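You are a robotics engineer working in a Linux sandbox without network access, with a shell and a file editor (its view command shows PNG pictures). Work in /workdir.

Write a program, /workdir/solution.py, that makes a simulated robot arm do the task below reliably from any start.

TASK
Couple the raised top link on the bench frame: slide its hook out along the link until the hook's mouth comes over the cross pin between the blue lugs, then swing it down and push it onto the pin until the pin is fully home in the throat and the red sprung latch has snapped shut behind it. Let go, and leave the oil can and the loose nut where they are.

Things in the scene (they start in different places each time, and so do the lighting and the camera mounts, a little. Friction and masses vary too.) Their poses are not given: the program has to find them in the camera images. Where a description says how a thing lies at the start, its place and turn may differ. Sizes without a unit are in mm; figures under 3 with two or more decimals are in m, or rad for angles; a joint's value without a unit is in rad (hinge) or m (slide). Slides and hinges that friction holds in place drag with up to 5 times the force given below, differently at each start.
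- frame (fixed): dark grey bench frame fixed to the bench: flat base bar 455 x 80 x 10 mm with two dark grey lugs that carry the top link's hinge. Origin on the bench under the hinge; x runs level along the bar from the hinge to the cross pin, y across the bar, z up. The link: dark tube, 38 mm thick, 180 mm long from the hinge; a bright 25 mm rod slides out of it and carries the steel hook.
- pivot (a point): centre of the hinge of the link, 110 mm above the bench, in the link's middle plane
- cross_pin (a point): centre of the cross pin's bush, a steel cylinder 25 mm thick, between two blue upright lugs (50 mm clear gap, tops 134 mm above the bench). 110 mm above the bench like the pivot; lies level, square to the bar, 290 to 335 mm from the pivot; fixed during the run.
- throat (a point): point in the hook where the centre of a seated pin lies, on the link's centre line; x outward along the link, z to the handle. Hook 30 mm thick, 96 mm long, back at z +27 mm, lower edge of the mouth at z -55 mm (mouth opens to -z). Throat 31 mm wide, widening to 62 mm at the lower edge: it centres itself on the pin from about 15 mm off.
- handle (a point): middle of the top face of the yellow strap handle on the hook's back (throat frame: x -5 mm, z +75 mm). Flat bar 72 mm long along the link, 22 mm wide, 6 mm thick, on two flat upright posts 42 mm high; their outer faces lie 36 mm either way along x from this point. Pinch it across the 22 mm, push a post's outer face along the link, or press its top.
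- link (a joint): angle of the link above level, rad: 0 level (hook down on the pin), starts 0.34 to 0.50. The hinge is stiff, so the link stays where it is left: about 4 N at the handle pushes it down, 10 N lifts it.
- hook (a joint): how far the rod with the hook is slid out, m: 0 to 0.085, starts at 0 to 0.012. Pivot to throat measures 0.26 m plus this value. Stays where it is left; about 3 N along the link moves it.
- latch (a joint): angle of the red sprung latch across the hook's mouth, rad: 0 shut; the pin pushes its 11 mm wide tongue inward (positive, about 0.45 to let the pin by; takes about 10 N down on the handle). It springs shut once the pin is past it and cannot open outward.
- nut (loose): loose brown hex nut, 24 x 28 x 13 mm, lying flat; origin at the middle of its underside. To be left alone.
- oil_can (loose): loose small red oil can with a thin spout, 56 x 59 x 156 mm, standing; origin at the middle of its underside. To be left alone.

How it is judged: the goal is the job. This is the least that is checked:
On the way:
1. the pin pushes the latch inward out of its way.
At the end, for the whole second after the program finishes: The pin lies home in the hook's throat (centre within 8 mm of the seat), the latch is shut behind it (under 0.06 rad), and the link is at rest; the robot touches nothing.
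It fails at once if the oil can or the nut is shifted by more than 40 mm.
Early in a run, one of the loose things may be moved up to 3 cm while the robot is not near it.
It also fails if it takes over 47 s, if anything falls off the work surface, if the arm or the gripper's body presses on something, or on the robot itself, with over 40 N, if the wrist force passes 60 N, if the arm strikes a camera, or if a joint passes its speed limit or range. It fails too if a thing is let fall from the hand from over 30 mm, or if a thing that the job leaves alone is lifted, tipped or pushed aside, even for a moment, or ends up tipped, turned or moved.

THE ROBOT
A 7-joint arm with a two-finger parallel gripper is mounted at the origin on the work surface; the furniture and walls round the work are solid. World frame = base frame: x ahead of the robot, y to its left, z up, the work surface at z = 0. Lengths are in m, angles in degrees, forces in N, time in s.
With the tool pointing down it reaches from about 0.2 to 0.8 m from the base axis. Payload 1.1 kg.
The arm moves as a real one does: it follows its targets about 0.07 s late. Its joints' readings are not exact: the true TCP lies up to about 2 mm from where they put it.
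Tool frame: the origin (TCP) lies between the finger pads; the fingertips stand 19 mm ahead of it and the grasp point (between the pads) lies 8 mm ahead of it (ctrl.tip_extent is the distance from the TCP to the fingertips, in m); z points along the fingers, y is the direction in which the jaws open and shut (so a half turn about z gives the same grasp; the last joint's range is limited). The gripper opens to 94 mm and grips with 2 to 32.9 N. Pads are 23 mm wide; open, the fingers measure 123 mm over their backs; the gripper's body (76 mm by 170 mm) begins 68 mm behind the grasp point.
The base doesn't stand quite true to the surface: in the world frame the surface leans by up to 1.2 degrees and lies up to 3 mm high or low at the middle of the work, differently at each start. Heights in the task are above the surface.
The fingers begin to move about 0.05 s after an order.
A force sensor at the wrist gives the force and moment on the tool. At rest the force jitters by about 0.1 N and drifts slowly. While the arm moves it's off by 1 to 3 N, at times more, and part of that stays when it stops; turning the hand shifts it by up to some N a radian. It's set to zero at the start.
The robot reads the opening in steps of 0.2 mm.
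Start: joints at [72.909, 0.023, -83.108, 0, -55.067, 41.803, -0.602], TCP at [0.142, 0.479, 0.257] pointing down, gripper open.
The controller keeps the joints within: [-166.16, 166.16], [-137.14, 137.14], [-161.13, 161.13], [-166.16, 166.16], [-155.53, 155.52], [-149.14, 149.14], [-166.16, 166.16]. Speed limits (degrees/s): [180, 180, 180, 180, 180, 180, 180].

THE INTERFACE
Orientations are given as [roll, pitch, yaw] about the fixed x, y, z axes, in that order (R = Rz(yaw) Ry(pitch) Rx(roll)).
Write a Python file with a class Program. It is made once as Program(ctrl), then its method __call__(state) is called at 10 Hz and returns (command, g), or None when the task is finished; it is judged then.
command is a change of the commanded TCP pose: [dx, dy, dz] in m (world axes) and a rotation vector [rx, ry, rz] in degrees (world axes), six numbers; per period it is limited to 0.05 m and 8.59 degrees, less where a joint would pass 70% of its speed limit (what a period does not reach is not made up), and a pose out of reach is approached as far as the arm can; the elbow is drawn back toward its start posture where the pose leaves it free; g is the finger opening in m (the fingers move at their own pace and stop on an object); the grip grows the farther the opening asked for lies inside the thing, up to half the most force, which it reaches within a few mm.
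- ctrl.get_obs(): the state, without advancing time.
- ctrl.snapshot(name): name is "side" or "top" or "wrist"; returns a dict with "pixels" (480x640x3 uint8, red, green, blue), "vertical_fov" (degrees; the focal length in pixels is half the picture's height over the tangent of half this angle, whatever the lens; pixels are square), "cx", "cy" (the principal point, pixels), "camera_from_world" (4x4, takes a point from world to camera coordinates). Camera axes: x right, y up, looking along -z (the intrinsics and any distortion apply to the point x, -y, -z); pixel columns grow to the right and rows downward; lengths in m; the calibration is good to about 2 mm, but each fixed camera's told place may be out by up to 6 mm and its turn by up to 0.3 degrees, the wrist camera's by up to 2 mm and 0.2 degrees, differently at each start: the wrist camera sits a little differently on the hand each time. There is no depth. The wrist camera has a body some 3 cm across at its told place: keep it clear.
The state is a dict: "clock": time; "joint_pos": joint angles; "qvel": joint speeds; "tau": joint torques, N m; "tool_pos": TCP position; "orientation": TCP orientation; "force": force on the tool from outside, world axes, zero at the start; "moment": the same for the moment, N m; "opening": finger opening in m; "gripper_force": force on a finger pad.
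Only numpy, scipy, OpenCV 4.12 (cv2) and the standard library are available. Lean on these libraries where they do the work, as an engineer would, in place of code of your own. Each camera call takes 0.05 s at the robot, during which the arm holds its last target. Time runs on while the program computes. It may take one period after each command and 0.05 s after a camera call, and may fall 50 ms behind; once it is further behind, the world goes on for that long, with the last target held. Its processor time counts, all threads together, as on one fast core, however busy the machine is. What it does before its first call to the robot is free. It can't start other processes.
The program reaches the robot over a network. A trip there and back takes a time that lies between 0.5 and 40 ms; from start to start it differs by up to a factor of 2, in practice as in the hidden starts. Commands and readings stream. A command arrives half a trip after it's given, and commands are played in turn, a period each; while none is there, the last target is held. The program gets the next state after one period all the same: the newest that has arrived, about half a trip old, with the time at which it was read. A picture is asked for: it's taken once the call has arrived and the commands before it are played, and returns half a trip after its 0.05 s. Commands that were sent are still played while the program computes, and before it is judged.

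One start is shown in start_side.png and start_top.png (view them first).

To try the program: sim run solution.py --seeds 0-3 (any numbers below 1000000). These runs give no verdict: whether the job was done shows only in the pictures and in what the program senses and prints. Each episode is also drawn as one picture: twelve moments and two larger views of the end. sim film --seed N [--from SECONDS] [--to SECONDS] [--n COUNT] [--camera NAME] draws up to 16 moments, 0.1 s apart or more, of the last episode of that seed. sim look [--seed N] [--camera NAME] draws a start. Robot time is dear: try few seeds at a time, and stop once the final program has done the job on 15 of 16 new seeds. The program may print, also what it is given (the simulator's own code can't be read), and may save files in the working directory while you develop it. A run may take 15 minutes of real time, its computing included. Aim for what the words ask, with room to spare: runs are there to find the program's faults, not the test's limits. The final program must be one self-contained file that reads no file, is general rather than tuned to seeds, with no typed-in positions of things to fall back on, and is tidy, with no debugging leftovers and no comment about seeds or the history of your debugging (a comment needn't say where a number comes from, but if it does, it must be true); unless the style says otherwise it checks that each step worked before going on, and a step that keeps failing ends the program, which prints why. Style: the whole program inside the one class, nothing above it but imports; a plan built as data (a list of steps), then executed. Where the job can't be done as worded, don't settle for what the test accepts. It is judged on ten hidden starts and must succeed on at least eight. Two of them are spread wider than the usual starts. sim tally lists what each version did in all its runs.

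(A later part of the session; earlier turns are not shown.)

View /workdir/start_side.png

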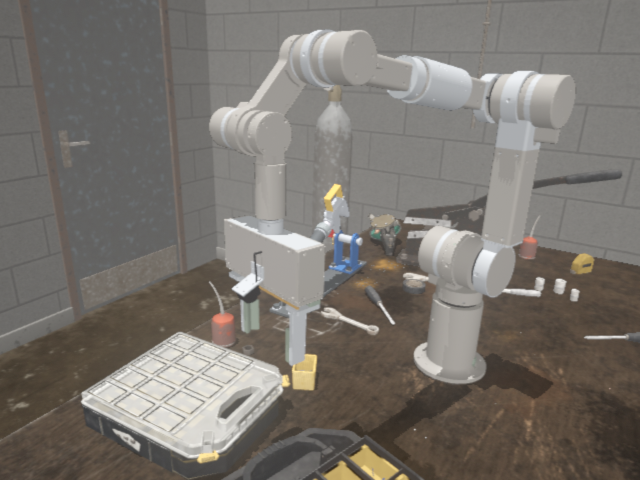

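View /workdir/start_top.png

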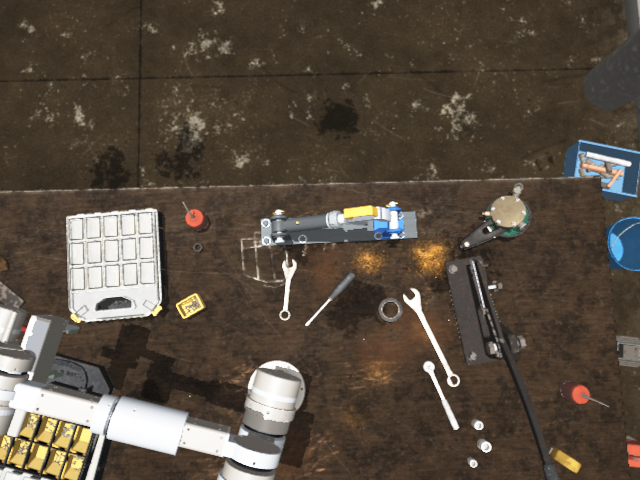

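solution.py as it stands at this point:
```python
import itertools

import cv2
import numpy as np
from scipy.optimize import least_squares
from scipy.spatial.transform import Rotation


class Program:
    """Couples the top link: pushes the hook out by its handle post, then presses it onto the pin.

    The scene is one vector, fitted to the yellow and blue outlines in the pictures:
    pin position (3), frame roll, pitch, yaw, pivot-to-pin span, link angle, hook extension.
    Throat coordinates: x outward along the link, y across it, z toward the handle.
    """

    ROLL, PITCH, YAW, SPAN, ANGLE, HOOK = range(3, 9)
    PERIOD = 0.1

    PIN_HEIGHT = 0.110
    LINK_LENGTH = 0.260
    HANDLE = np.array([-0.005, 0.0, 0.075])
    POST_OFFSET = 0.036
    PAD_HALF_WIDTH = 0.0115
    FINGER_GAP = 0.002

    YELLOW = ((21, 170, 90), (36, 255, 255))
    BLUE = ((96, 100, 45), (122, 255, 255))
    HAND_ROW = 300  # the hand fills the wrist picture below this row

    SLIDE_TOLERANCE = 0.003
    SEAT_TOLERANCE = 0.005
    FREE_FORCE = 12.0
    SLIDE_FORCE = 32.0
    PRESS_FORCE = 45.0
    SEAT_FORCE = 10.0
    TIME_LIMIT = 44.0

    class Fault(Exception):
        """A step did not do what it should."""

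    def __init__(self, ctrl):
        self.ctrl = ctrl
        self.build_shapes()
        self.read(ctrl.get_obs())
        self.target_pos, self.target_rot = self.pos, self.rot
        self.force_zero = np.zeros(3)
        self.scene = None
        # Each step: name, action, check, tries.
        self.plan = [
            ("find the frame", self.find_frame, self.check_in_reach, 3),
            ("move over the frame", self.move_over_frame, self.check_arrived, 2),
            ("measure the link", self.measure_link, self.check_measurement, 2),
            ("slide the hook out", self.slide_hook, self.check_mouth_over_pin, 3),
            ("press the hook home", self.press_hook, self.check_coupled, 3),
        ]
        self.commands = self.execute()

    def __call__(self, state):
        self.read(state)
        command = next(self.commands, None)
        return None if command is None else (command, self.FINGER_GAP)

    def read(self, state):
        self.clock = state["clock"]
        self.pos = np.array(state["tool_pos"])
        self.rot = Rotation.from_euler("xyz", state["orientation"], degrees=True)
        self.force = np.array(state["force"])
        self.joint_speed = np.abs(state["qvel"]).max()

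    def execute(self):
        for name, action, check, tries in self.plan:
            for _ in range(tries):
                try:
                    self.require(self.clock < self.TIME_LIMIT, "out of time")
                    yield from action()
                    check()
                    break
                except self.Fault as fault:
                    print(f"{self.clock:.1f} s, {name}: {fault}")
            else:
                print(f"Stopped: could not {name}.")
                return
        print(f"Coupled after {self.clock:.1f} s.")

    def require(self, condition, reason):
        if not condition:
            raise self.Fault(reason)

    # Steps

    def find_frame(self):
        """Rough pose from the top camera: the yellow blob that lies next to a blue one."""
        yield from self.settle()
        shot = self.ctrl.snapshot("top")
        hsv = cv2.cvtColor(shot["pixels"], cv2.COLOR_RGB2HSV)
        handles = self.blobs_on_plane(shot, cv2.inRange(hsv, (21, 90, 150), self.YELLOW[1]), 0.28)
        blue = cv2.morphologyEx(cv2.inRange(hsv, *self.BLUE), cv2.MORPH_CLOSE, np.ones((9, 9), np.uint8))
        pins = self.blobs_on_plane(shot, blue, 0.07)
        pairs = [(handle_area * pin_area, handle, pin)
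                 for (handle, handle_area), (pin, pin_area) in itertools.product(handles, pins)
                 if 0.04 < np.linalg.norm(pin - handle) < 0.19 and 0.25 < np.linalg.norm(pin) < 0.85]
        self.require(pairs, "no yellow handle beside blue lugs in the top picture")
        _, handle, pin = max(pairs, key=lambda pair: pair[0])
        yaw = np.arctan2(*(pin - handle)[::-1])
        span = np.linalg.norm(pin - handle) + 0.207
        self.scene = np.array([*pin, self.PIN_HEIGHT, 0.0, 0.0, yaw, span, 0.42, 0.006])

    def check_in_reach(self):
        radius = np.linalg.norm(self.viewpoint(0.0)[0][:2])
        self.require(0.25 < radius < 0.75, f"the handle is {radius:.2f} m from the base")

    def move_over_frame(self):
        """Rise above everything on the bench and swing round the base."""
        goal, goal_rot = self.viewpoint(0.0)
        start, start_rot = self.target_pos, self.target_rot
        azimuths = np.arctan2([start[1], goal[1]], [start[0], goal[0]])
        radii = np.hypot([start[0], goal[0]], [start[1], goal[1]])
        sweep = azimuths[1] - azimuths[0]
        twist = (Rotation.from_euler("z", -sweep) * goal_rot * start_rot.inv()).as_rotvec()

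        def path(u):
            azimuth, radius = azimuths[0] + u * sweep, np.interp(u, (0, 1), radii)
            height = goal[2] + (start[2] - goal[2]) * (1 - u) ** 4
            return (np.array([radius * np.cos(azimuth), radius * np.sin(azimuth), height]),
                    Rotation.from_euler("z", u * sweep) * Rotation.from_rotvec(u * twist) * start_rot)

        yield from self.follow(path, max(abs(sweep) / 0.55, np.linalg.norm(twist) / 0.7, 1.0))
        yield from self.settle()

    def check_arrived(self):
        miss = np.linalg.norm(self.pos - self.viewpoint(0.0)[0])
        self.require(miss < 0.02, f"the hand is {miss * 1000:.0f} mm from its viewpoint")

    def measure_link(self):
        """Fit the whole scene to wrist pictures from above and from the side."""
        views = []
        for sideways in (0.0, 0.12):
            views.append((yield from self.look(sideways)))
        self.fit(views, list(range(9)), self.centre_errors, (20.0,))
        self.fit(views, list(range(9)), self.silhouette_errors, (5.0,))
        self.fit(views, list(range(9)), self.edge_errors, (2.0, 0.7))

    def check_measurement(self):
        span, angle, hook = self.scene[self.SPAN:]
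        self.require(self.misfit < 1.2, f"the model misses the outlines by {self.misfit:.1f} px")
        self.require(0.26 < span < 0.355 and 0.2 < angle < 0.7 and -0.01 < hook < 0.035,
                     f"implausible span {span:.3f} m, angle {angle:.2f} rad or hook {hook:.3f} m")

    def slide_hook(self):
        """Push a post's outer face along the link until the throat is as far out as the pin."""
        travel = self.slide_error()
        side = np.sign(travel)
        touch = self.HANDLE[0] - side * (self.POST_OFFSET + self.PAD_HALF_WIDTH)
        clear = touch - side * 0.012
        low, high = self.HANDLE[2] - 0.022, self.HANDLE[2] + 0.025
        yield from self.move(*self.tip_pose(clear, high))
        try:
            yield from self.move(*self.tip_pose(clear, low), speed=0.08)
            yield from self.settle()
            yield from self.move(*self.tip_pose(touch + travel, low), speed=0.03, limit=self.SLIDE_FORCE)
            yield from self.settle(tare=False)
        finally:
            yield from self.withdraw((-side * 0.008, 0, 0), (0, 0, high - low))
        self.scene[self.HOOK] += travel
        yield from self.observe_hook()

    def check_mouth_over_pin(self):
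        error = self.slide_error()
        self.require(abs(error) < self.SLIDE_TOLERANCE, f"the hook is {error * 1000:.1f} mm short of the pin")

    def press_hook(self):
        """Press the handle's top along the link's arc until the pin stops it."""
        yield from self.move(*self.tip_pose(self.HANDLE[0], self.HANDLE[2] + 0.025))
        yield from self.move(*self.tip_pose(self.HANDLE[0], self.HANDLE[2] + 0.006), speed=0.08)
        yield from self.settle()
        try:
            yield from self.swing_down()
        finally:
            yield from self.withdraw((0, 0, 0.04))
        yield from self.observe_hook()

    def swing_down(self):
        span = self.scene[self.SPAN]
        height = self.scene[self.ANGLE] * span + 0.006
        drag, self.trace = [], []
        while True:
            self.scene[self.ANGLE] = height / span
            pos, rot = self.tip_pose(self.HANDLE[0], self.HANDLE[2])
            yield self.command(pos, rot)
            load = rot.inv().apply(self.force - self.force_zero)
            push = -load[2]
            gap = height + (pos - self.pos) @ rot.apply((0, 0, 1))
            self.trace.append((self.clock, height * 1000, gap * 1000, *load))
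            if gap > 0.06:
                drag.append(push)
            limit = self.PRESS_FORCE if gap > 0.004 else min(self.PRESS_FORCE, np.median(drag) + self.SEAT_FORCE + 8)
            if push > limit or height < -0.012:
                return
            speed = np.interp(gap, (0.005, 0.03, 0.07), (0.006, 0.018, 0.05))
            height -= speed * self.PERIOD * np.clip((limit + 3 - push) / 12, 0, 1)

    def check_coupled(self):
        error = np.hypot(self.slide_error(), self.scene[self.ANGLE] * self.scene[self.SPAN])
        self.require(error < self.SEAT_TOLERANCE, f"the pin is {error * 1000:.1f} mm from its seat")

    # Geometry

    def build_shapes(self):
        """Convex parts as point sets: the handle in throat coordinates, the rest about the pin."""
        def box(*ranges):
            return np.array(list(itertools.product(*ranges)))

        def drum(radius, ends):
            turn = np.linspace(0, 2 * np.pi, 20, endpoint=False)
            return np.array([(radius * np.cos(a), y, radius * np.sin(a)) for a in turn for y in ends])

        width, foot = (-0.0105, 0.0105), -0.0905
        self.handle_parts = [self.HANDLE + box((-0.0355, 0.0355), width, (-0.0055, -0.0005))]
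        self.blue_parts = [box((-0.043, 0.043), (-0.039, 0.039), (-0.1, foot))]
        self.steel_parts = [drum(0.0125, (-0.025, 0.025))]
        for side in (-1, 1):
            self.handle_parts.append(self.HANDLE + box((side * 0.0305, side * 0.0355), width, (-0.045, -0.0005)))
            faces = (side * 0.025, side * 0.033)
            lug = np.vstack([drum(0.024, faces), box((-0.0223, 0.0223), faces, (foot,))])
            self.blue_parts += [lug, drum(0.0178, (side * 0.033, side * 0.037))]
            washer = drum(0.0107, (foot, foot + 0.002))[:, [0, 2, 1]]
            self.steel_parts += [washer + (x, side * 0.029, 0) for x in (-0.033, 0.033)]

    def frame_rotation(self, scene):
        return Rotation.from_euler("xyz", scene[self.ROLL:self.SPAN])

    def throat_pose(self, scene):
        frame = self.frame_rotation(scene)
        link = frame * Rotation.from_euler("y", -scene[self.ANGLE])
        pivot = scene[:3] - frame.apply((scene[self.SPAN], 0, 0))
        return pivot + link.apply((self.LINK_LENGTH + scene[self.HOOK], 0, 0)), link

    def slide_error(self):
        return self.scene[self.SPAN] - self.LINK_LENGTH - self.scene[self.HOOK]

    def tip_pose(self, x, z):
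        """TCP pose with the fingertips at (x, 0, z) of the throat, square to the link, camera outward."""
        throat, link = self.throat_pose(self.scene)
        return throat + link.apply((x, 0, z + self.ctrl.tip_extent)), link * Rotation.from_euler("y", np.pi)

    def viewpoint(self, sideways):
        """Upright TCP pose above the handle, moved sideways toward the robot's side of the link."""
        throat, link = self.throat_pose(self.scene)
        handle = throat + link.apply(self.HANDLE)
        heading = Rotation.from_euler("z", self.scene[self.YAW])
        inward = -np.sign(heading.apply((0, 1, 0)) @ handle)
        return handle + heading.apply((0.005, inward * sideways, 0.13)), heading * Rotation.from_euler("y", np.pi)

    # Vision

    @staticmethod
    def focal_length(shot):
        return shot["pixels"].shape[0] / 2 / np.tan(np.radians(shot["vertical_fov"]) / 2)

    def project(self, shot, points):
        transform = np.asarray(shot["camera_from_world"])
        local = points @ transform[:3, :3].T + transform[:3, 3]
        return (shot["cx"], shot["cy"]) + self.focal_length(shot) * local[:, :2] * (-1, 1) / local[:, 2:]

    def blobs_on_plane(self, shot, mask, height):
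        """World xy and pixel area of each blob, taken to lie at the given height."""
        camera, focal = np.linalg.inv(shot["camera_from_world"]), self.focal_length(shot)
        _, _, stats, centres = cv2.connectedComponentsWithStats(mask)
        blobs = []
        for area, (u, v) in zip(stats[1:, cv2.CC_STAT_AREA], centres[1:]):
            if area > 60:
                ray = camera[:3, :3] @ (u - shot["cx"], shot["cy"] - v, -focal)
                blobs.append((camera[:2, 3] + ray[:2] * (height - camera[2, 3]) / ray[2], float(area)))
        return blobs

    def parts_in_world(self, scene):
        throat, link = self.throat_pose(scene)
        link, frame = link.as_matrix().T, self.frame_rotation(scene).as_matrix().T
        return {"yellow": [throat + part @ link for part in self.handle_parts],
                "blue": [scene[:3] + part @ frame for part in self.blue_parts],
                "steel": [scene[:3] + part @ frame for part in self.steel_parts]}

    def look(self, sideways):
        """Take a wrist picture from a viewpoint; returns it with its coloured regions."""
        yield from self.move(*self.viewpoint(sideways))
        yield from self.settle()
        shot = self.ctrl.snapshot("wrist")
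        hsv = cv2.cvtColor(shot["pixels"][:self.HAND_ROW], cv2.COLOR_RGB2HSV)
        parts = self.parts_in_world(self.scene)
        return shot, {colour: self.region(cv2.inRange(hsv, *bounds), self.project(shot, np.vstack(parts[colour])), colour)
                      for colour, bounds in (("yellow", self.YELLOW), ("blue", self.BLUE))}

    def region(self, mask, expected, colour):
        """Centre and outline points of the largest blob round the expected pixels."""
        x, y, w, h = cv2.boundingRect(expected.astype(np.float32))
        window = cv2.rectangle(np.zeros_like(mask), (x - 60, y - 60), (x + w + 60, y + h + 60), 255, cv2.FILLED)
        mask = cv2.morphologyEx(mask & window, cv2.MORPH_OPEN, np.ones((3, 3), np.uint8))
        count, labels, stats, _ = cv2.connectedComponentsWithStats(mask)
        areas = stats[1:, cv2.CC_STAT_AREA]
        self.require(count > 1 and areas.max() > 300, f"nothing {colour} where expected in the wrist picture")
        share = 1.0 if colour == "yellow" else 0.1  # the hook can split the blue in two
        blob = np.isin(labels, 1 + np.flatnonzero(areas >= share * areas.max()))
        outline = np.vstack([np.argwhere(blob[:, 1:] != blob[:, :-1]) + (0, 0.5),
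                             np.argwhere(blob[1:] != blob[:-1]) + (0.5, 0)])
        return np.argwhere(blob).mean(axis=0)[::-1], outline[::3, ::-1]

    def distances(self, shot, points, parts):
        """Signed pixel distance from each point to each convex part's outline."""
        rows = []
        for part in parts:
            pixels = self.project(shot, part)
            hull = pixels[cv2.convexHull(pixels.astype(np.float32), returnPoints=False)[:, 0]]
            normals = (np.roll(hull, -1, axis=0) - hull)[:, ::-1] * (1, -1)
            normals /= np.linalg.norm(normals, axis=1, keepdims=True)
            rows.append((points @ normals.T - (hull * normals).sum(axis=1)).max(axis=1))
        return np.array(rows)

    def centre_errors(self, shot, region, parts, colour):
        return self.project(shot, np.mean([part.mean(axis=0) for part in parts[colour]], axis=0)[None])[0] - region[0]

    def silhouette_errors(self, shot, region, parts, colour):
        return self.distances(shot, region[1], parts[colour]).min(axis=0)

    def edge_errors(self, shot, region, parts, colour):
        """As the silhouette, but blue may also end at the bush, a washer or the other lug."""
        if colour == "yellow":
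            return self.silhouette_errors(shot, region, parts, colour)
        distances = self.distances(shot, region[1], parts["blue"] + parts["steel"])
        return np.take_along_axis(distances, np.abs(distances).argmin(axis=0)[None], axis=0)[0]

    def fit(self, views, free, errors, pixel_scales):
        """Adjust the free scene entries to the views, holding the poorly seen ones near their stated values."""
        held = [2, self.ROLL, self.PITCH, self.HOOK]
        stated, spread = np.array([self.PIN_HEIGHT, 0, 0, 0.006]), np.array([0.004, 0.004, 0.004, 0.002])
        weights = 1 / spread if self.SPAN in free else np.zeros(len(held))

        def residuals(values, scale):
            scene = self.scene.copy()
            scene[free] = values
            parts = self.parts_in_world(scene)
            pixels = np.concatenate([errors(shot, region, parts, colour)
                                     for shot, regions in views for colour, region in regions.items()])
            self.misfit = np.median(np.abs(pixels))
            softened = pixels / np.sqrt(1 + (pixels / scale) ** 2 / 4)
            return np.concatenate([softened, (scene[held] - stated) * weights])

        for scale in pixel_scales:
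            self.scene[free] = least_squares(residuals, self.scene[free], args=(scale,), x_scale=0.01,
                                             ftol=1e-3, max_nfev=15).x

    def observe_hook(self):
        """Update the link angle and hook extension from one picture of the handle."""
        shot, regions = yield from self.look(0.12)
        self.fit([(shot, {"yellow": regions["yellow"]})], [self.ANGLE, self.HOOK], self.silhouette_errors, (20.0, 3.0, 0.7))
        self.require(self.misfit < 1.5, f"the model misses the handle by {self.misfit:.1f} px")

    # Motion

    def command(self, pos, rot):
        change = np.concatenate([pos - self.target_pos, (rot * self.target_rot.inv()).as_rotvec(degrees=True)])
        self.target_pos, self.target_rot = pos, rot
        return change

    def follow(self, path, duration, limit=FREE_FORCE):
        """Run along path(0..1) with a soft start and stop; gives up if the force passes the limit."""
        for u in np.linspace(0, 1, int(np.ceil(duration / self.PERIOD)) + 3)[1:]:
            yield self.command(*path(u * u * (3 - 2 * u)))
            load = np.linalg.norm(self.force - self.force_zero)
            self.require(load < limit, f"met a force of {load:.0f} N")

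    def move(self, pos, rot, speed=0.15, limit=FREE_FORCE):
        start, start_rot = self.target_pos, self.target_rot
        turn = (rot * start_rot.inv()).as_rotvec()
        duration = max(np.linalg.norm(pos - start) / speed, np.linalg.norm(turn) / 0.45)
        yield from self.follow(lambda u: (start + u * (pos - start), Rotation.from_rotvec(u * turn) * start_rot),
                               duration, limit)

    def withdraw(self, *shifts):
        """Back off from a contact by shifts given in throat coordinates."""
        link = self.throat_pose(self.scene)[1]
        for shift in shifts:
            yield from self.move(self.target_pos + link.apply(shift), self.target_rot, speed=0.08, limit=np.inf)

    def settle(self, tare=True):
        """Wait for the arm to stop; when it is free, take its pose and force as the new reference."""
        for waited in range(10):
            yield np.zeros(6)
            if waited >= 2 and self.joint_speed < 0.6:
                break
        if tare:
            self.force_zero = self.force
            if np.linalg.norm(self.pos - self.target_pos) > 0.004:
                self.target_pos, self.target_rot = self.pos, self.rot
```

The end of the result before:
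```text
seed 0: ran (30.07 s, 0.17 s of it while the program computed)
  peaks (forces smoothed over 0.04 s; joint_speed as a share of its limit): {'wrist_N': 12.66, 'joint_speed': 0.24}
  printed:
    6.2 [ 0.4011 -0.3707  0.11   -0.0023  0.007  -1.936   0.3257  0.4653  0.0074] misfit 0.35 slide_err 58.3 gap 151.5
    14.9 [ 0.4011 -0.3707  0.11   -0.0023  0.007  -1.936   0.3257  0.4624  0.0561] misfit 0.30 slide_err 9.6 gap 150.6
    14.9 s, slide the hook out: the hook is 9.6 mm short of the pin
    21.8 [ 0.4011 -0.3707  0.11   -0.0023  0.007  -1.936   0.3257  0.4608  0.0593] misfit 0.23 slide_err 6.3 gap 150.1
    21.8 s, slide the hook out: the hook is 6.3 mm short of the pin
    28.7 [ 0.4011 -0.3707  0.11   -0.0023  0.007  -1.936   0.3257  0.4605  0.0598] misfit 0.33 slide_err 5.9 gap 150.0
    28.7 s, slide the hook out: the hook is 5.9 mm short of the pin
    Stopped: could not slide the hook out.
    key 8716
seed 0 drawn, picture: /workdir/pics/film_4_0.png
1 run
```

```bash
cd /workdir; cat > an.py <<'E'
import pickle,sys,numpy as np,cv2
from scipy.spatial.transform import Rotation as R
import solution
np.set_printoptions(precision=1,suppress=True,linewidth=170)
D=pickle.load(open(f'd/r{sys.argv[1]}.pkl','rb'))
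P=solution.Program.__new__(solution.Program)
sc=D['fits'][2][1]; th,lk=P.throat_pose(sc)
t0,t1=float(sys.argv[2]),float(sys.argv[3])
for st,tp,fz in D['log']:
    if t0<=st['clock']<=t1: print('%.1f'%st['clock'],lk.inv().apply(st['tool_pos']-th)*1e3,lk.inv().apply(tp-th)*1e3,lk.inv().apply(st['force']-fz),lk.inv().apply(st['moment'])*100,'%.1f %.1f'%(st['opening']*1e3,st['gripper_force']),np.array(st['joint_pos']).round())
I=[d['pixels'][...,::-1] for n,d in D['shots'] if n=='wrist'][:6]
while len(I)<6: I.append(I[0]*0)
cv2.imwrite('m.png',np.vstack([np.hstack(I[0:3]),np.hstack(I[3:6])]))
E
python3 an.py 8716 8 13.5; sim film --seed 0 --from 9 --to 12.5 --n 6 --camera wrist
```

View /workdir/m.png

View /workdir/pics/film_4_0.png

```text
8.1 [-64.9   0.1 117.7] [-64.5  -0.  104.1] [-0.2 -0.4  0.8] [ 1.1 19.1  2. ] 2.0 0.0 [ -4.   4. -78. -26. -56.  49. 102.]
8.2 [-66.5   2.3 114.8] [-64.5   0.   95.5] [ 0.5 -0.4  1.3] [ 2.2 19.2  1.5] 2.0 0.0 [ -4.   4. -78. -26. -56.  48. 102.]
8.3 [-67.2   1.7 105.1] [-64.5   0.   86.9] [-0.   0.5  0.6] [-0.1 19.8  1.9] 2.0 0.0 [ -4.   4. -79. -26. -56.  47. 102.]
8.4 [-66.6   1.   94. ] [-64.5   0.   79.3] [ 1.4  0.2 -0.2] [ 1.4 20.   2.7] 2.0 0.0 [ -5.   4. -81. -26. -56.  47. 102.]
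8.5 [-65.4   0.5  84.5] [-64.5   0.   74. ] [ 0.6 -0.3  0.2] [ 2.  19.5  1.9] 2.0 0.0 [ -5.   4. -82. -26. -56.  46. 102.]
8.6 [-64.2   0.3  77.8] [-64.5   0.   72. ] [-0.   0.6  0. ] [ 0.7 20.   2.2] 2.0 0.0 [ -6.   4. -82. -26. -55.  45. 102.]
8.7 [-63.7   0.1  73.6] [-64.5   0.   72. ] [ 0.6  0.2 -0.2] [-0.5 17.9  2.7] 2.0 0.0 [ -6.   4. -83. -26. -55.  45. 102.]
8.8 [-64.    0.   72.4] [-64.5   0.   72. ] [0.1 0.3 0.4] [ 0.8 19.2  3.1] 2.0 0.0 [ -6.   4. -83. -26. -55.  45. 102.]
8.9 [-64.1   0.1  72.6] [-64.5   0.   72. ] [0.1 0.  0.5] [ 0.7 20.3  1.8] 2.0 0.0 [ -6.   4. -83. -26. -55.  44. 102.]
9.0 [-64.2   0.1  72.6] [-64.2   0.   72. ] [0. 0. 0.] [ 0.7 18.4  2.4] 2.0 0.0 [ -6.   4. -83. -26. -55.  44. 102.]
9.1 [-64.3   0.2  72.7] [-63.3   0.   72. ] [-0.1 -0.  -0.2] [ 1.  18.1  3.1] 2.0 0.0 [ -6.   4. -83. -26. -55.  44. 102.]
9.2 [-64.3   0.3  72.7] [-61.9   0.   72. ] [-0.2  0.  -0.1] [ 0.6 17.6  2.1] 2.0 0.0 [ -6.   4. -83. -26. -55.  44. 102.]
9.3 [-63.6   0.3  72.4] [-60.   0.  72.] [-0.3  0.2 -0. ] [-0.5 19.3  1.1] 2.0 0.0 [ -6.   4. -83. -26. -55.  44. 102.]
9.4 [-62.    0.3  72.4] [-57.7   0.   72. ] [-0.5  0.3 -0. ] [ 0.9 19.5  1.5] 2.0 0.0 [ -6.   4. -83. -26. -55.  44. 102.]
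9.5 [-60.1   0.2  72.2] [-55.   0.  72.] [ 0.   0.3 -0.2] [ 1.5 18.   2. ] 2.0 0.0 [ -6.   3. -83. -26. -55.  44. 101.]
9.6 [-57.9  -0.   71.9] [-52.  -0.  72.] [-0.1  0.5 -0.2] [ 1.  18.8  2.4] 2.0 0.0 [ -7.   3. -83. -26. -55.  44. 101.]
9.7 [-55.4  -0.8  71.3] [-48.6   0.   72. ] [0.5 0.3 0.1] [ 1.8 17.6  3.2] 2.0 0.0 [ -7.   3. -83. -26. -55.  44. 101.]
9.8 [-52.6  -1.2  70.9] [-45.1   0.   72. ] [-0.3 -0.1 -0.2] [ 1.5 19.4  2.6] 2.0 0.0 [ -7.   3. -83. -26. -55.  44. 101.]
9.9 [-51.7  -1.2  71. ] [-41.3   0.   72. ] [-11.1  -1.4  -0.5] [-26.6 219.9  10.7] 2.0 5.4 [ -7.   3. -83. -26. -55.  44. 100.]
10.0 [-49.2  -1.3  71. ] [-37.4   0.   72. ] [-10.8  -1.8  -1.2] [-18.  215.   10.7] 2.0 5.3 [ -8.   3. -83. -26. -55.  44. 100.]
10.1 [-45.9  -1.2  71. ] [-33.4   0.   72. ] [-11.6  -1.2  -1.2] [-21.4 215.6   9.1] 2.0 5.3 [ -8.   3. -83. -26. -55.  44.  99.]
10.2 [-42.3  -1.2  71. ] [-29.4   0.   72. ] [-11.7  -1.3  -0.9] [-18.5 217.6   9.6] 2.0 5.3 [ -8.   3. -83. -26. -56.  44.  99.]
10.3 [-38.6  -1.2  70.9] [-25.3   0.   72. ] [-10.8  -1.2  -1.7] [-15.3 214.2  10.1] 2.0 5.3 [ -9.   3. -83. -26. -56.  44.  98.]
10.4 [-34.8  -1.2  70.9] [-21.3  -0.   72. ] [-10.6  -0.5  -1.8] [-14.5 213.6  11.1] 2.0 5.3 [ -9.   3. -83. -26. -56.  44.  98.]
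10.5 [-31.   -1.2  70.8] [-17.4   0.   72. ] [-11.8  -0.3  -1.3] [-12.  213.9   8.5] 2.0 5.3 [-10.   3. -82. -26. -56.  44.  98.]
10.6 [-27.3  -1.2  70.8] [-13.7   0.   72. ] [-10.7  -0.4  -1.5] [-11.1 213.2  10.8] 2.0 5.3 [-10.   2. -82. -26. -56.  44.  97.]
10.7 [-23.7  -1.2  70.8] [-10.1  -0.   72. ] [-10.4   0.4  -1. ] [ -8.8 211.1  10. ] 2.0 5.3 [-10.   2. -82. -26. -56.  44.  97.]
10.8 [-20.2  -1.2  70.8] [-6.8  0.  72. ] [-10.3  -0.9  -1.5] [ -9.6 211.1  10.6] 2.0 5.3 [-11.   2. -82. -26. -56.  44.  96.]
10.9 [-16.9  -1.2  70.7] [-3.7 -0.  72. ] [-10.5  -0.8  -1.8] [ -8.8 210.3   9.9] 2.0 5.3 [-11.   2. -82. -26. -56.  44.  96.]
11.0 [-13.9  -1.2  70.7] [-1.  0. 72.] [-11.4  -0.2  -1.9] [ -6.9 210.8   9.8] 2.0 5.3 [-11.   2. -82. -26. -56.  44.  96.]
11.1 [-11.1  -1.2  70.7] [ 1.3  0.  72. ] [-11.2  -0.1  -2.1] [ -9.7 208.7  10.1] 2.0 5.3 [-12.   2. -82. -26. -56.  44.  95.]
11.2 [-8.6 -1.2 70.6] [ 3.2  0.  72. ] [-11.   -1.2  -2.3] [ -8.  207.9   9.7] 2.0 5.3 [-12.   2. -82. -26. -56.  44.  95.]
11.3 [-6.5 -1.2 70.6] [ 4.6  0.  72. ] [-10.6  -0.9  -1.9] [-10.8 207.7   8.6] 2.0 5.3 [-12.   2. -82. -26. -56.  44.  95.]
11.4 [-4.8 -1.2 70.6] [ 5.5  0.  72. ] [-10.7  -0.9  -2.2] [-11.9 206.2  10.3] 2.0 5.3 [-12.   2. -82. -26. -56.  44.  94.]
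11.5 [-3.6 -1.2 70.6] [ 5.8  0.  72. ] [-11.   -0.7  -2.5] [-10.1 207.1   9.8] 2.0 5.3 [-12.   2. -82. -26. -56.  44.  94.]
11.6 [-2.9 -1.2 70.6] [ 5.8  0.  72. ] [-11.   -0.8  -1.9] [-10.7 206.5   9.4] 2.0 5.3 [-13.   2. -82. -26. -56.  44.  94.]
11.7 [-2.6 -1.2 70.6] [ 5.8  0.  72. ] [-10.8  -0.7  -1.8] [-11.8 206.7   9.1] 2.0 5.3 [-13.   2. -82. -26. -56.  44.  94.]
11.8 [-2.7 -1.2 70.6] [ 5.8  0.  72. ] [-11.   -0.7  -1.8] [-11.4 206.4   8.8] 2.0 5.2 [-13.   2. -82. -26. -56.  44.  94.]
11.9 [-2.6 -1.2 70.6] [ 4.5  0.  72. ] [-10.8  -0.8  -1.7] [-12.2 205.7   8.9] 2.0 5.2 [-13.   2. -82. -26. -56.  44.  94.]
12.0 [-2.6 -1.2 70.6] [ 1.8 -0.  72. ] [-11.1  -0.8  -1.7] [-12.3 205.8   9.4] 2.0 5.2 [-13.   2. -82. -26. -56.  44.  94.]
12.1 [-2.7 -1.1 70.6] [-1.  0. 72.] [-11.   -0.3  -1.9] [ -9.8 206.6  11. ] 2.0 5.3 [-13.   2. -82. -26. -56.  44.  94.]
12.2 [-2.6 -1.1 70.6] [-2.2  0.  72. ] [-11.    0.   -2.2] [  0.6 207.   13.3] 2.0 5.3 [-13.   2. -82. -26. -56.  44.  95.]
12.3 [-2.7 -1.1 70.7] [-2.2  0.  74. ] [-8.4  0.6 -7.6] [  5.6 166.3  10.7] 2.0 3.9 [-12.   2. -82. -26. -56.  44.  95.]
12.4 [-2.7 -1.2 71. ] [-2.2  0.  79.3] [-9.4  0.6 -8.8] [  5.4 181.6  12.2] 2.0 4.3 [-12.   2. -82. -26. -56.  44.  95.]
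12.5 [-2.7 -1.5 72.8] [-2.2  0.  86.9] [-9.3  0.3 -8.4] [ 10.5 182.3  10.6] 2.0 4.1 [-12.   2. -82. -26. -56.  44.  95.]
12.6 [-2.7 -1.9 79.8] [-2.2  0.  95.5] [-10.3  -0.8  -8.4] [-11.  190.8   9.9] 2.0 4.3 [-12.   2. -81. -26. -56.  45.  95.]
12.7 [-2.5 -1.5 89.5] [ -2.2   0.  104.1] [-8.8 -1.1 -9.5] [-18.1 197.4   9. ] 2.0 4.4 [-11.   2. -80. -26. -56.  46.  95.]
12.8 [  2.2   0.8 101.6] [ -2.2   0.  111.7] [ 0.5 -0.3  0.2] [ 2.9 16.8  2.4] 2.0 0.0 [-11.   2. -78. -27. -56.  47.  95.]
12.9 [  3.2   1.2 111.8] [ -2.2   0.  117. ] [ 0.1 -0.2  0.1] [-0.4 17.7  2.3] 2.0 0.0 [-10.   2. -77. -27. -56.  47.  95.]
13.0 [  1.8   0.8 117.5] [ -2.2   0.  119. ] [0.2 0.7 0.6] [ 0.8 18.9  3.2] 2.0 0.0 [-10.   2. -77. -27. -57.  48.  95.]
13.1 [  0.6   0.7 120.4] [ -0.7  -1.5 119.9] [-0.6  0.6  0.3] [ 2.8 19.3  2.2] 2.0 0.0 [-10.   2. -76. -27. -57.  49.  95.]
13.2 [  0.1   0.1 121.1] [  3.5  -5.8 122.4] [ 0.1 -0.   0.6] [-0.3 16.9  2.1] 2.0 0.0 [ -9.   2. -76. -27. -57.  49.  95.]
13.3 [ -2.8  -1.4 120.8] [ 10.  -12.5 126.3] [-1.2 -0.4 -0.8] [ 4.5 23.2  3.3] 2.0 0.0 [-10.   2. -76. -26. -57.  49.  95.]
13.4 [ -0.1  -6.4 122.7] [ 18.4 -21.1 131.3] [-1.4  0.4 -0.7] [ 2.9 19.9  2.6] 2.0 0.0 [-10.   2. -76. -25. -57.  49.  94.]
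13.5 [  8.4 -14.4 127.3] [ 28.2 -31.2 137.2] [-0.1 -0.9  0.5] [ 1.  17.9  0.7] 2.0 0.0 [-12.   0. -76. -24. -58.  49.  92.]
picture: /workdir/pics/part_0_0.png
```

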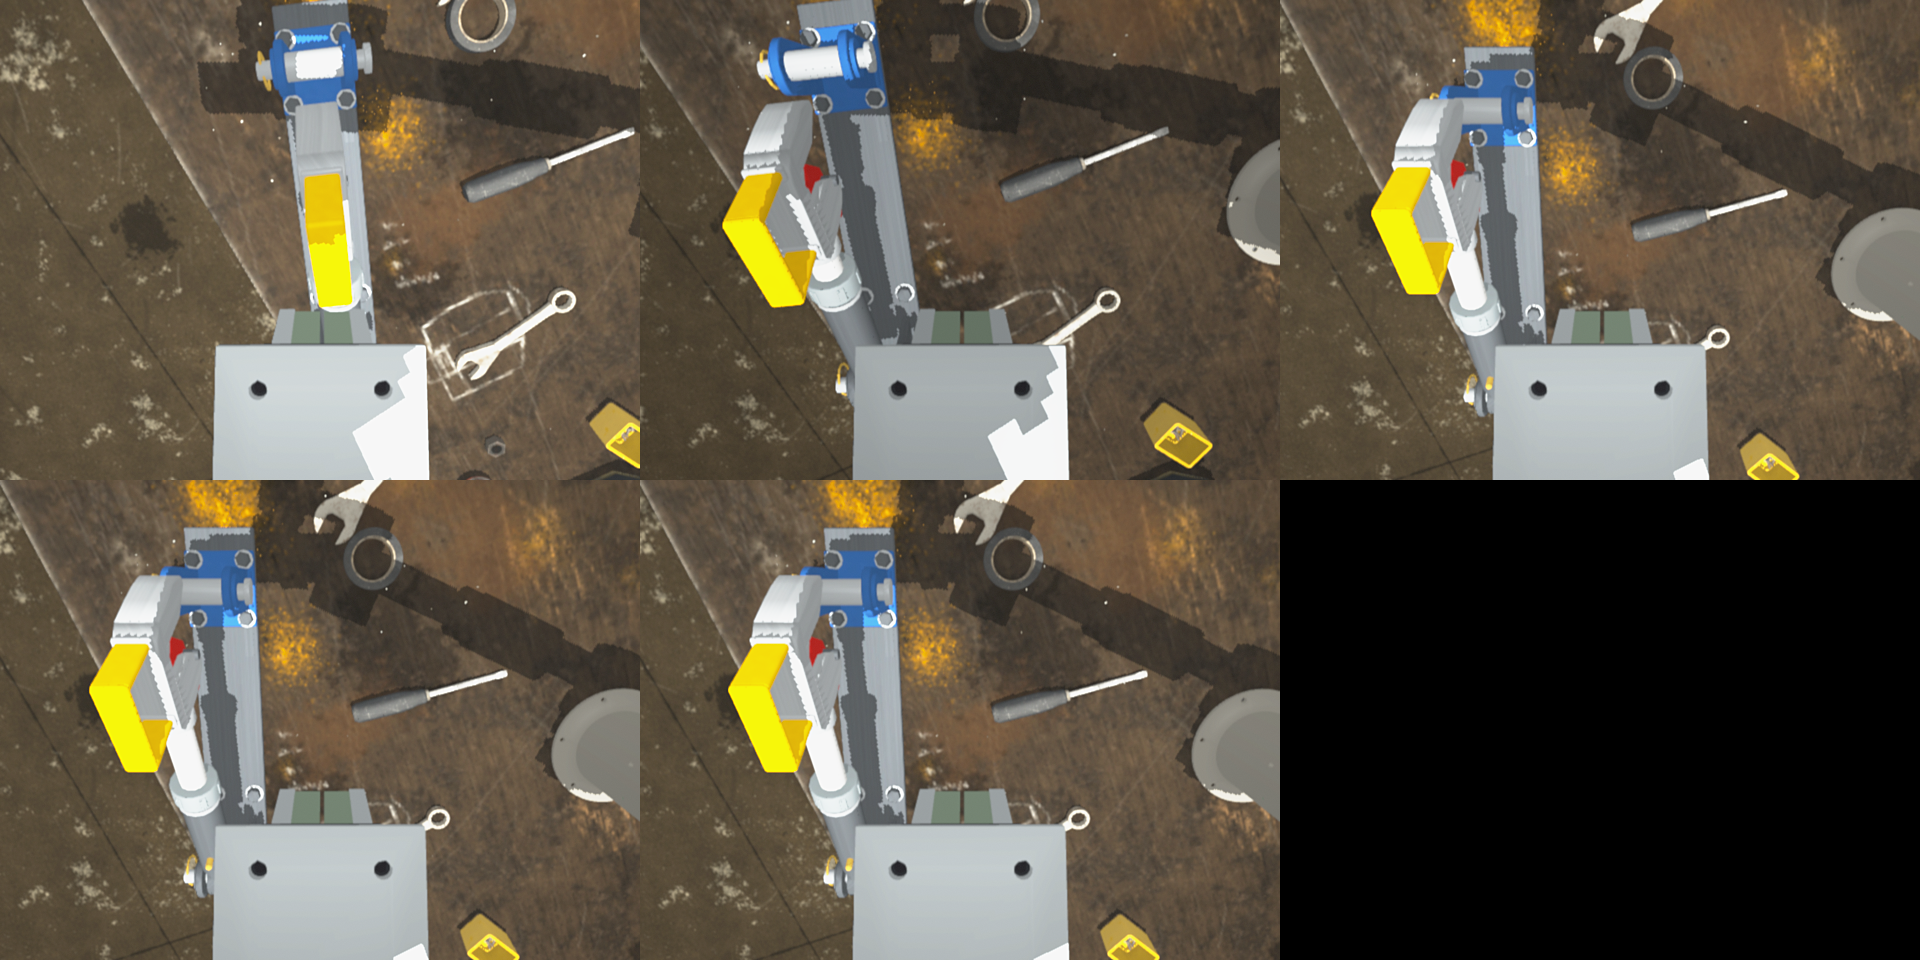

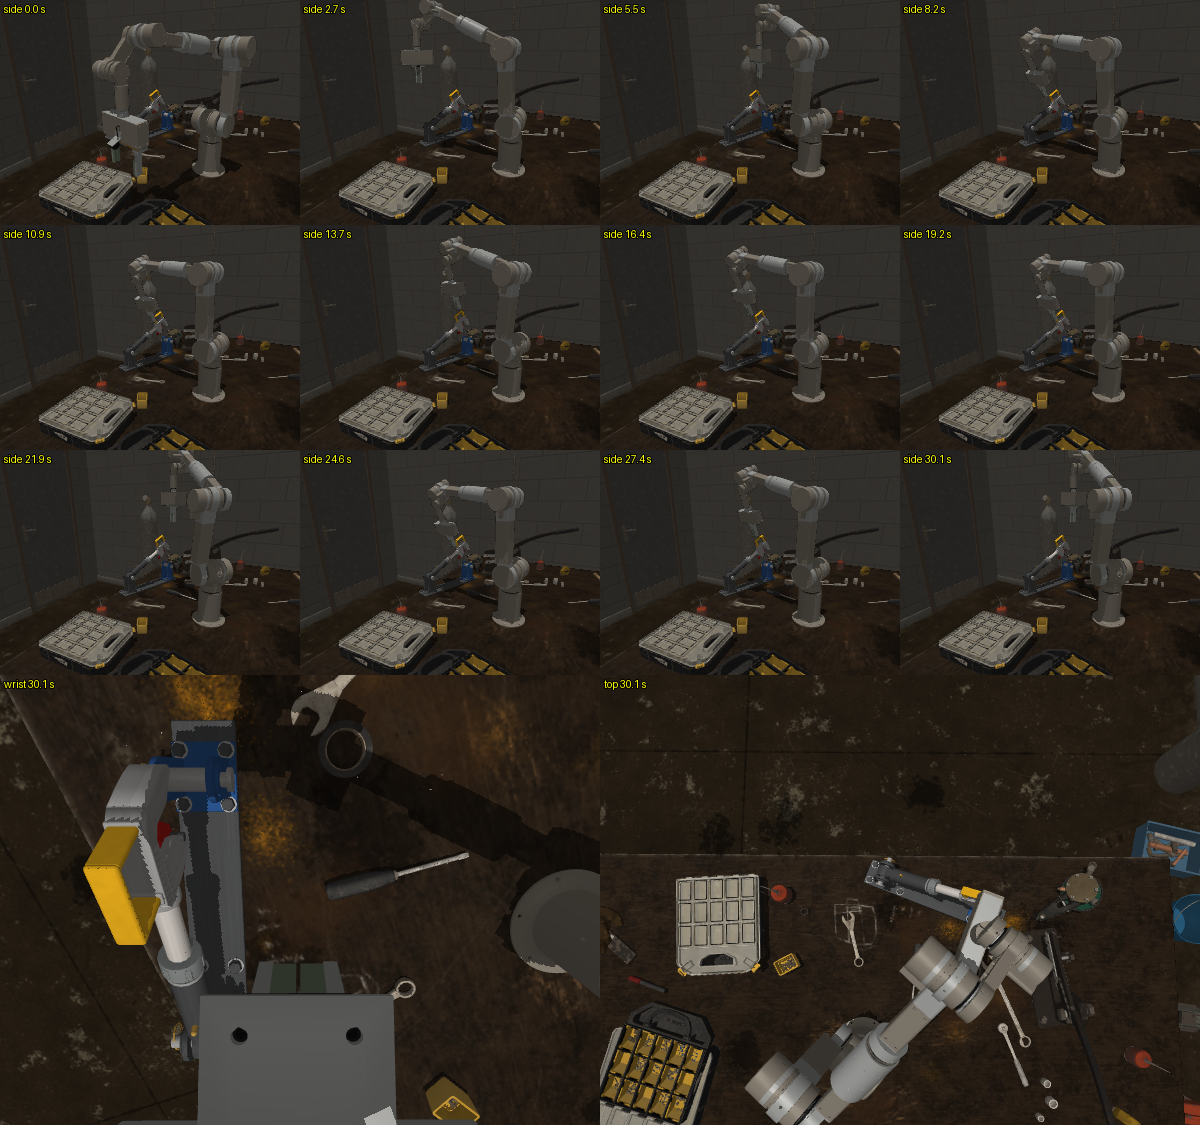

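```bash
cd /workdir; python3 - <<'E'
s=open('solution.py').read()
def rep(a,b):
    global s
    assert s.count(a)==1,a
    s=s.replace(a,b)
rep('''            yield from self.move(*self.tip_pose(touch + travel, low), speed=0.03, limit=self.SLIDE_FORCE)
            yield from self.settle(tare=False)
        finally:
            yield from self.withdraw((-side * 0.008, 0, 0), (0, 0, high - low))
        self.scene[self.HOOK] += travel
        yield from self.observe_hook()
''','''            yield from self.push_to(self.tip_pose(touch + travel, low)[0], self.rot.apply((-side, 0, 0)))
        finally:
            yield from self.withdraw((-side * 0.008, 0, 0), (0, 0, high - low))
        self.scene[self.HOOK] += travel
        yield from self.observe_hook()

    def push_to(self, goal, direction):
        """Advance until the measured TCP is level with the goal; the arm gives under load."""
        speed = 0.0
        while (remaining := (goal - self.pos) @ direction) > 0.0008:
            speed = min(speed + 0.01, 0.04, 0.003 + 1.6 * remaining)
            yield self.command(self.target_pos + direction * speed * self.PERIOD, self.target_rot)
            self.require(self.load() < self.SLIDE_FORCE, "the hook will not slide")
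            self.require((self.target_pos - goal) @ direction < 0.04, "the arm does not follow")
''')
rep('''            load = np.linalg.norm(self.force - self.force_zero)
            self.require(load < limit, f"met a force of {load:.0f} N")
''','''            self.require(self.load() < limit, f"met a force of {self.load():.0f} N")
''')
rep('''    def follow(self''','''    def load(self):
        return np.linalg.norm(self.force - self.force_zero)

    def follow(self''')
rep('''        for shift in shifts:
            yield from self.move(self.target_pos + link.apply(shift), self.target_rot, speed=0.08, limit=np.inf)
''','''        for shift in self.pos + link.apply(np.cumsum(shifts, axis=0)):
            yield from self.move(shift, self.target_rot, speed=0.06, limit=np.inf)
''')
a=s.index('    def swing_down'); b=s.index('    def check_coupled')
s=s[:a]+'''    def swing_down(self):
        span = self.scene[self.SPAN]
        height = self.scene[self.ANGLE] * span + 0.006
        drag, self.trace = [], []
        while True:
            self.scene[self.ANGLE] = max(height, 0) / span
            pos, rot = self.tip_pose(self.HANDLE[0], self.HANDLE[2] + min(height, 0))
            yield self.command(pos, rot)
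            load = rot.inv().apply(self.force - self.force_zero)
            push = -load[2]
            gap = height + (pos - self.pos) @ rot.apply((0, 0, 1))
            self.trace.append((self.clock, height * 1000, gap * 1000, *load, *rot.inv().apply(self.pos-pos)[:2]*1000))
            if gap > 0.06:
                drag.append(push)
            limit = self.PRESS_FORCE if gap > 0.004 else min(self.PRESS_FORCE, np.median(drag) + self.SEAT_FORCE + 8)
            if push > limit or height < -0.05:
                self.scene[self.ANGLE] = gap / span
                return
            speed = np.interp(gap, (0.005, 0.03, 0.07), (0.012, 0.02, 0.05))
            height -= speed * self.PERIOD

'''+s[b:]
rep("(0.005, inward * sideways, 0.13)","(0.0, inward * sideways, 0.15)")
open('solution.py','w').write(s)
s=open('devtail.py').read()
s+='''    def execute(s):
        yield from super().execute()
        if s.clock<38:
            F=Rotation.from_euler('z',s.scene[5]); R=F*Rotation.from_euler('x',35,degrees=True)*Rotation.from_euler('y',np.pi)
            yield from s.move(s.scene[:3]+F.apply((-.06,-.15,.13)),R)
            yield from s.settle()
            s.ctrl.snapshot('wrist'); print(s.log[-1][0]['joint_pos'])
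'''
open('devtail2.py','w').write(s)
E
cat solution.py devtail2.py > dev.py; sim run dev.py --seeds 0; python3 an.py 8716 0 0; python3 -c "
import pickle,numpy as np
np.set_printoptions(precision=1,suppress=True,linewidth=170,threshold=9999)
print(np.array(pickle.load(open('d/r8716.pkl','rb'))['trace']))"
```

View /workdir/m.png

```text
seed 0: ran (28.86 s, 0.26 s of it while the program computed)
  peaks (forces smoothed over 0.04 s; joint_speed as a share of its limit): {'wrist_N': 27.27, 'joint_speed': 0.24}
  printed:
    6.2 [ 0.4012 -0.3707  0.1098 -0.0027  0.0061 -1.9355  0.3254  0.466   0.0074] misfit 0.36 slide_err 58.0 gap 151.6
    15.3 [ 0.4012 -0.3707  0.1098 -0.0027  0.0061 -1.9355  0.3254  0.4621  0.0636] misfit 0.29 slide_err 1.8 gap 150.4
    25.5 [ 0.4012 -0.3707  0.1098 -0.0027  0.0061 -1.9355  0.3254  0.0044  0.0629] misfit 0.46 slide_err 2.6 gap 1.4
    Coupled after 25.5 s.
    [ -69.4832  -50.5532 -127.4895   25.7743  -62.6918   16.5809   42.0188]
    key 8716
seed 0 drawn, picture: /workdir/pics/film_5_0.png
1 run
0.0 [-540.6 -545.9  295.3] [-540.6 -545.9  295.3] [0. 0. 0.] [ 0.  -0.2 -0.5] 94.0 0.0 [ 73.   0. -83.   0. -55.  42.  -1.]
[[ 17.8 156.4 156.8  -0.3   0.4  -0.5  -1.8   0.1]
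 [ 17.9 151.4 154.8   0.5   0.1  -0.7  -0.2  -0. ]
 [ 18.  146.4 151.3  -0.    0.2  -0.5   0.9   0.2]
 [ 18.1 141.4 147.2   0.   -0.3  -3.    1.5   0.4]
 [ 18.2 136.4 142.1  -1.1  -0.2  -2.4   1.5   0.4]
 [ 18.3 131.4 136.5   0.1   0.8  -3.7   1.4   0.3]
 [ 18.4 126.4 131.4   0.6  -0.1  -3.4   1.4   0.3]
 [ 18.5 121.4 126.5   1.3   1.   -2.6   1.4   0.3]
 [ 18.6 116.4 121.8   3.    0.2  -1.9   1.3   0.2]
 [ 18.7 111.4 117.4   1.9   0.8  -2.3   0.9  -0.1]
 [ 18.8 106.4 113.1   3.1   0.2  -2.7   0.5  -0.3]
 [ 18.9 101.4 108.1   1.5   1.5  -2.6   0.4  -0.3]
 [ 19.   96.4 102.2   0.    0.4  -2.4   0.2  -0.3]
 [ 19.1  91.4  96.5  -1.3  -0.1  -3.2   0.1  -0.3]
 [ 19.2  86.4  91.1  -1.1  -0.7  -3.8   0.1  -0.3]
 [ 19.3  81.4  85.9  -2.4  -0.1  -2.6   0.1  -0.2]
 [ 19.4  76.4  80.9  -2.3  -0.4  -2.9   0.1  -0.2]
 [ 19.5  71.4  75.8  -2.8  -0.2  -3.3   0.3  -0.2]
 [ 19.6  66.4  70.7  -1.9  -0.5  -3.5   0.8  -0.1]
 [ 19.7  61.4  65.6  -2.7  -0.9  -3.3   1.   -0. ]
 [ 19.8  56.7  60.7  -3.1  -0.6  -2.6   1.   -0. ]
 [ 19.9  52.4  56.1  -3.   -0.4  -3.5   0.9  -0. ]
 [ 20.   48.5  51.9  -2.7  -0.3  -3.    0.9  -0. ]
 [ 20.1  44.8  48.   -2.9  -0.1  -3.2   0.8  -0. ]
 [ 20.2  41.5  44.5  -2.9  -0.9  -2.8   0.8  -0. ]
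 [ 20.3  38.4  41.6  -2.1  -0.6  -5.    0.9  -0. ]
 [ 20.4  35.5  38.8  -2.   -0.9  -5.5   0.9  -0. ]
 [ 20.5  32.8  36.1  -2.6  -0.9  -5.6   0.9  -0. ]
 [ 20.6  30.4  33.5  -1.9  -0.7  -5.2   0.9  -0. ]
 [ 20.7  28.1  31.1  -1.7  -1.3  -5.    0.8  -0. ]
 [ 20.8  26.   28.9  -2.2  -1.5  -5.8   0.8  -0.1]
 [ 20.9  24.1  26.8  -2.3  -1.6  -4.7   0.8  -0.1]
 [ 21.   22.2  24.8  -1.7  -1.5  -5.3   0.8  -0.1]
 [ 21.1  20.3  22.9  -1.6  -1.   -5.2   0.8  -0.1]
 [ 21.2  18.6  20.9  -1.9  -0.3  -5.    0.7  -0.1]
 [ 21.3  16.9  18.9  -2.   -1.1  -4.2   0.7  -0.1]
 [ 21.4  15.2  17.4  -1.   -1.6  -7.8   0.7  -0. ]
 [ 21.5  13.6  16.3  -1.   -2.3  -7.4   0.8  -0.1]
 [ 21.6  12.1  14.9  -1.2  -1.8  -6.8   0.8  -0.1]
 [ 21.7  10.5  13.5  -1.2  -2.1  -6.8   0.7  -0. ]
 [ 21.8   9.1  11.5  -1.4  -0.9  -5.9   0.6  -0.1]
 [ 21.9   7.7   9.8  -1.8  -1.3  -5.8   0.4  -0.1]
 [ 22.    6.3   8.1  -2.3  -1.5  -5.2   0.4  -0. ]
 [ 22.1   5.    6.9  -2.5  -1.4  -5.6   0.4  -0.1]
 [ 22.2   3.8   5.8  -2.1  -1.5  -5.3   0.4  -0.1]
 [ 22.3   2.5   4.7  -1.7  -1.7  -5.2   0.4  -0.1]
 [ 22.4   1.3   3.5  -1.7  -1.7  -5.6   0.4  -0.1]
 [ 22.5   0.1   2.   -2.   -1.4  -5.2   0.3  -0.1]
 [ 22.6  -1.1   1.   -1.7  -2.5  -9.2   0.1  -0.1]
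 [ 22.7  -2.3   1.   -1.5  -3.4 -11.6   0.1  -0.1]
 [ 22.8  -3.5   0.9  -0.5  -4.7 -18.9   0.1  -0. ]
 [ 22.9  -4.7   0.9   0.1  -6.5 -24.6   0.1  -0. ]]
```

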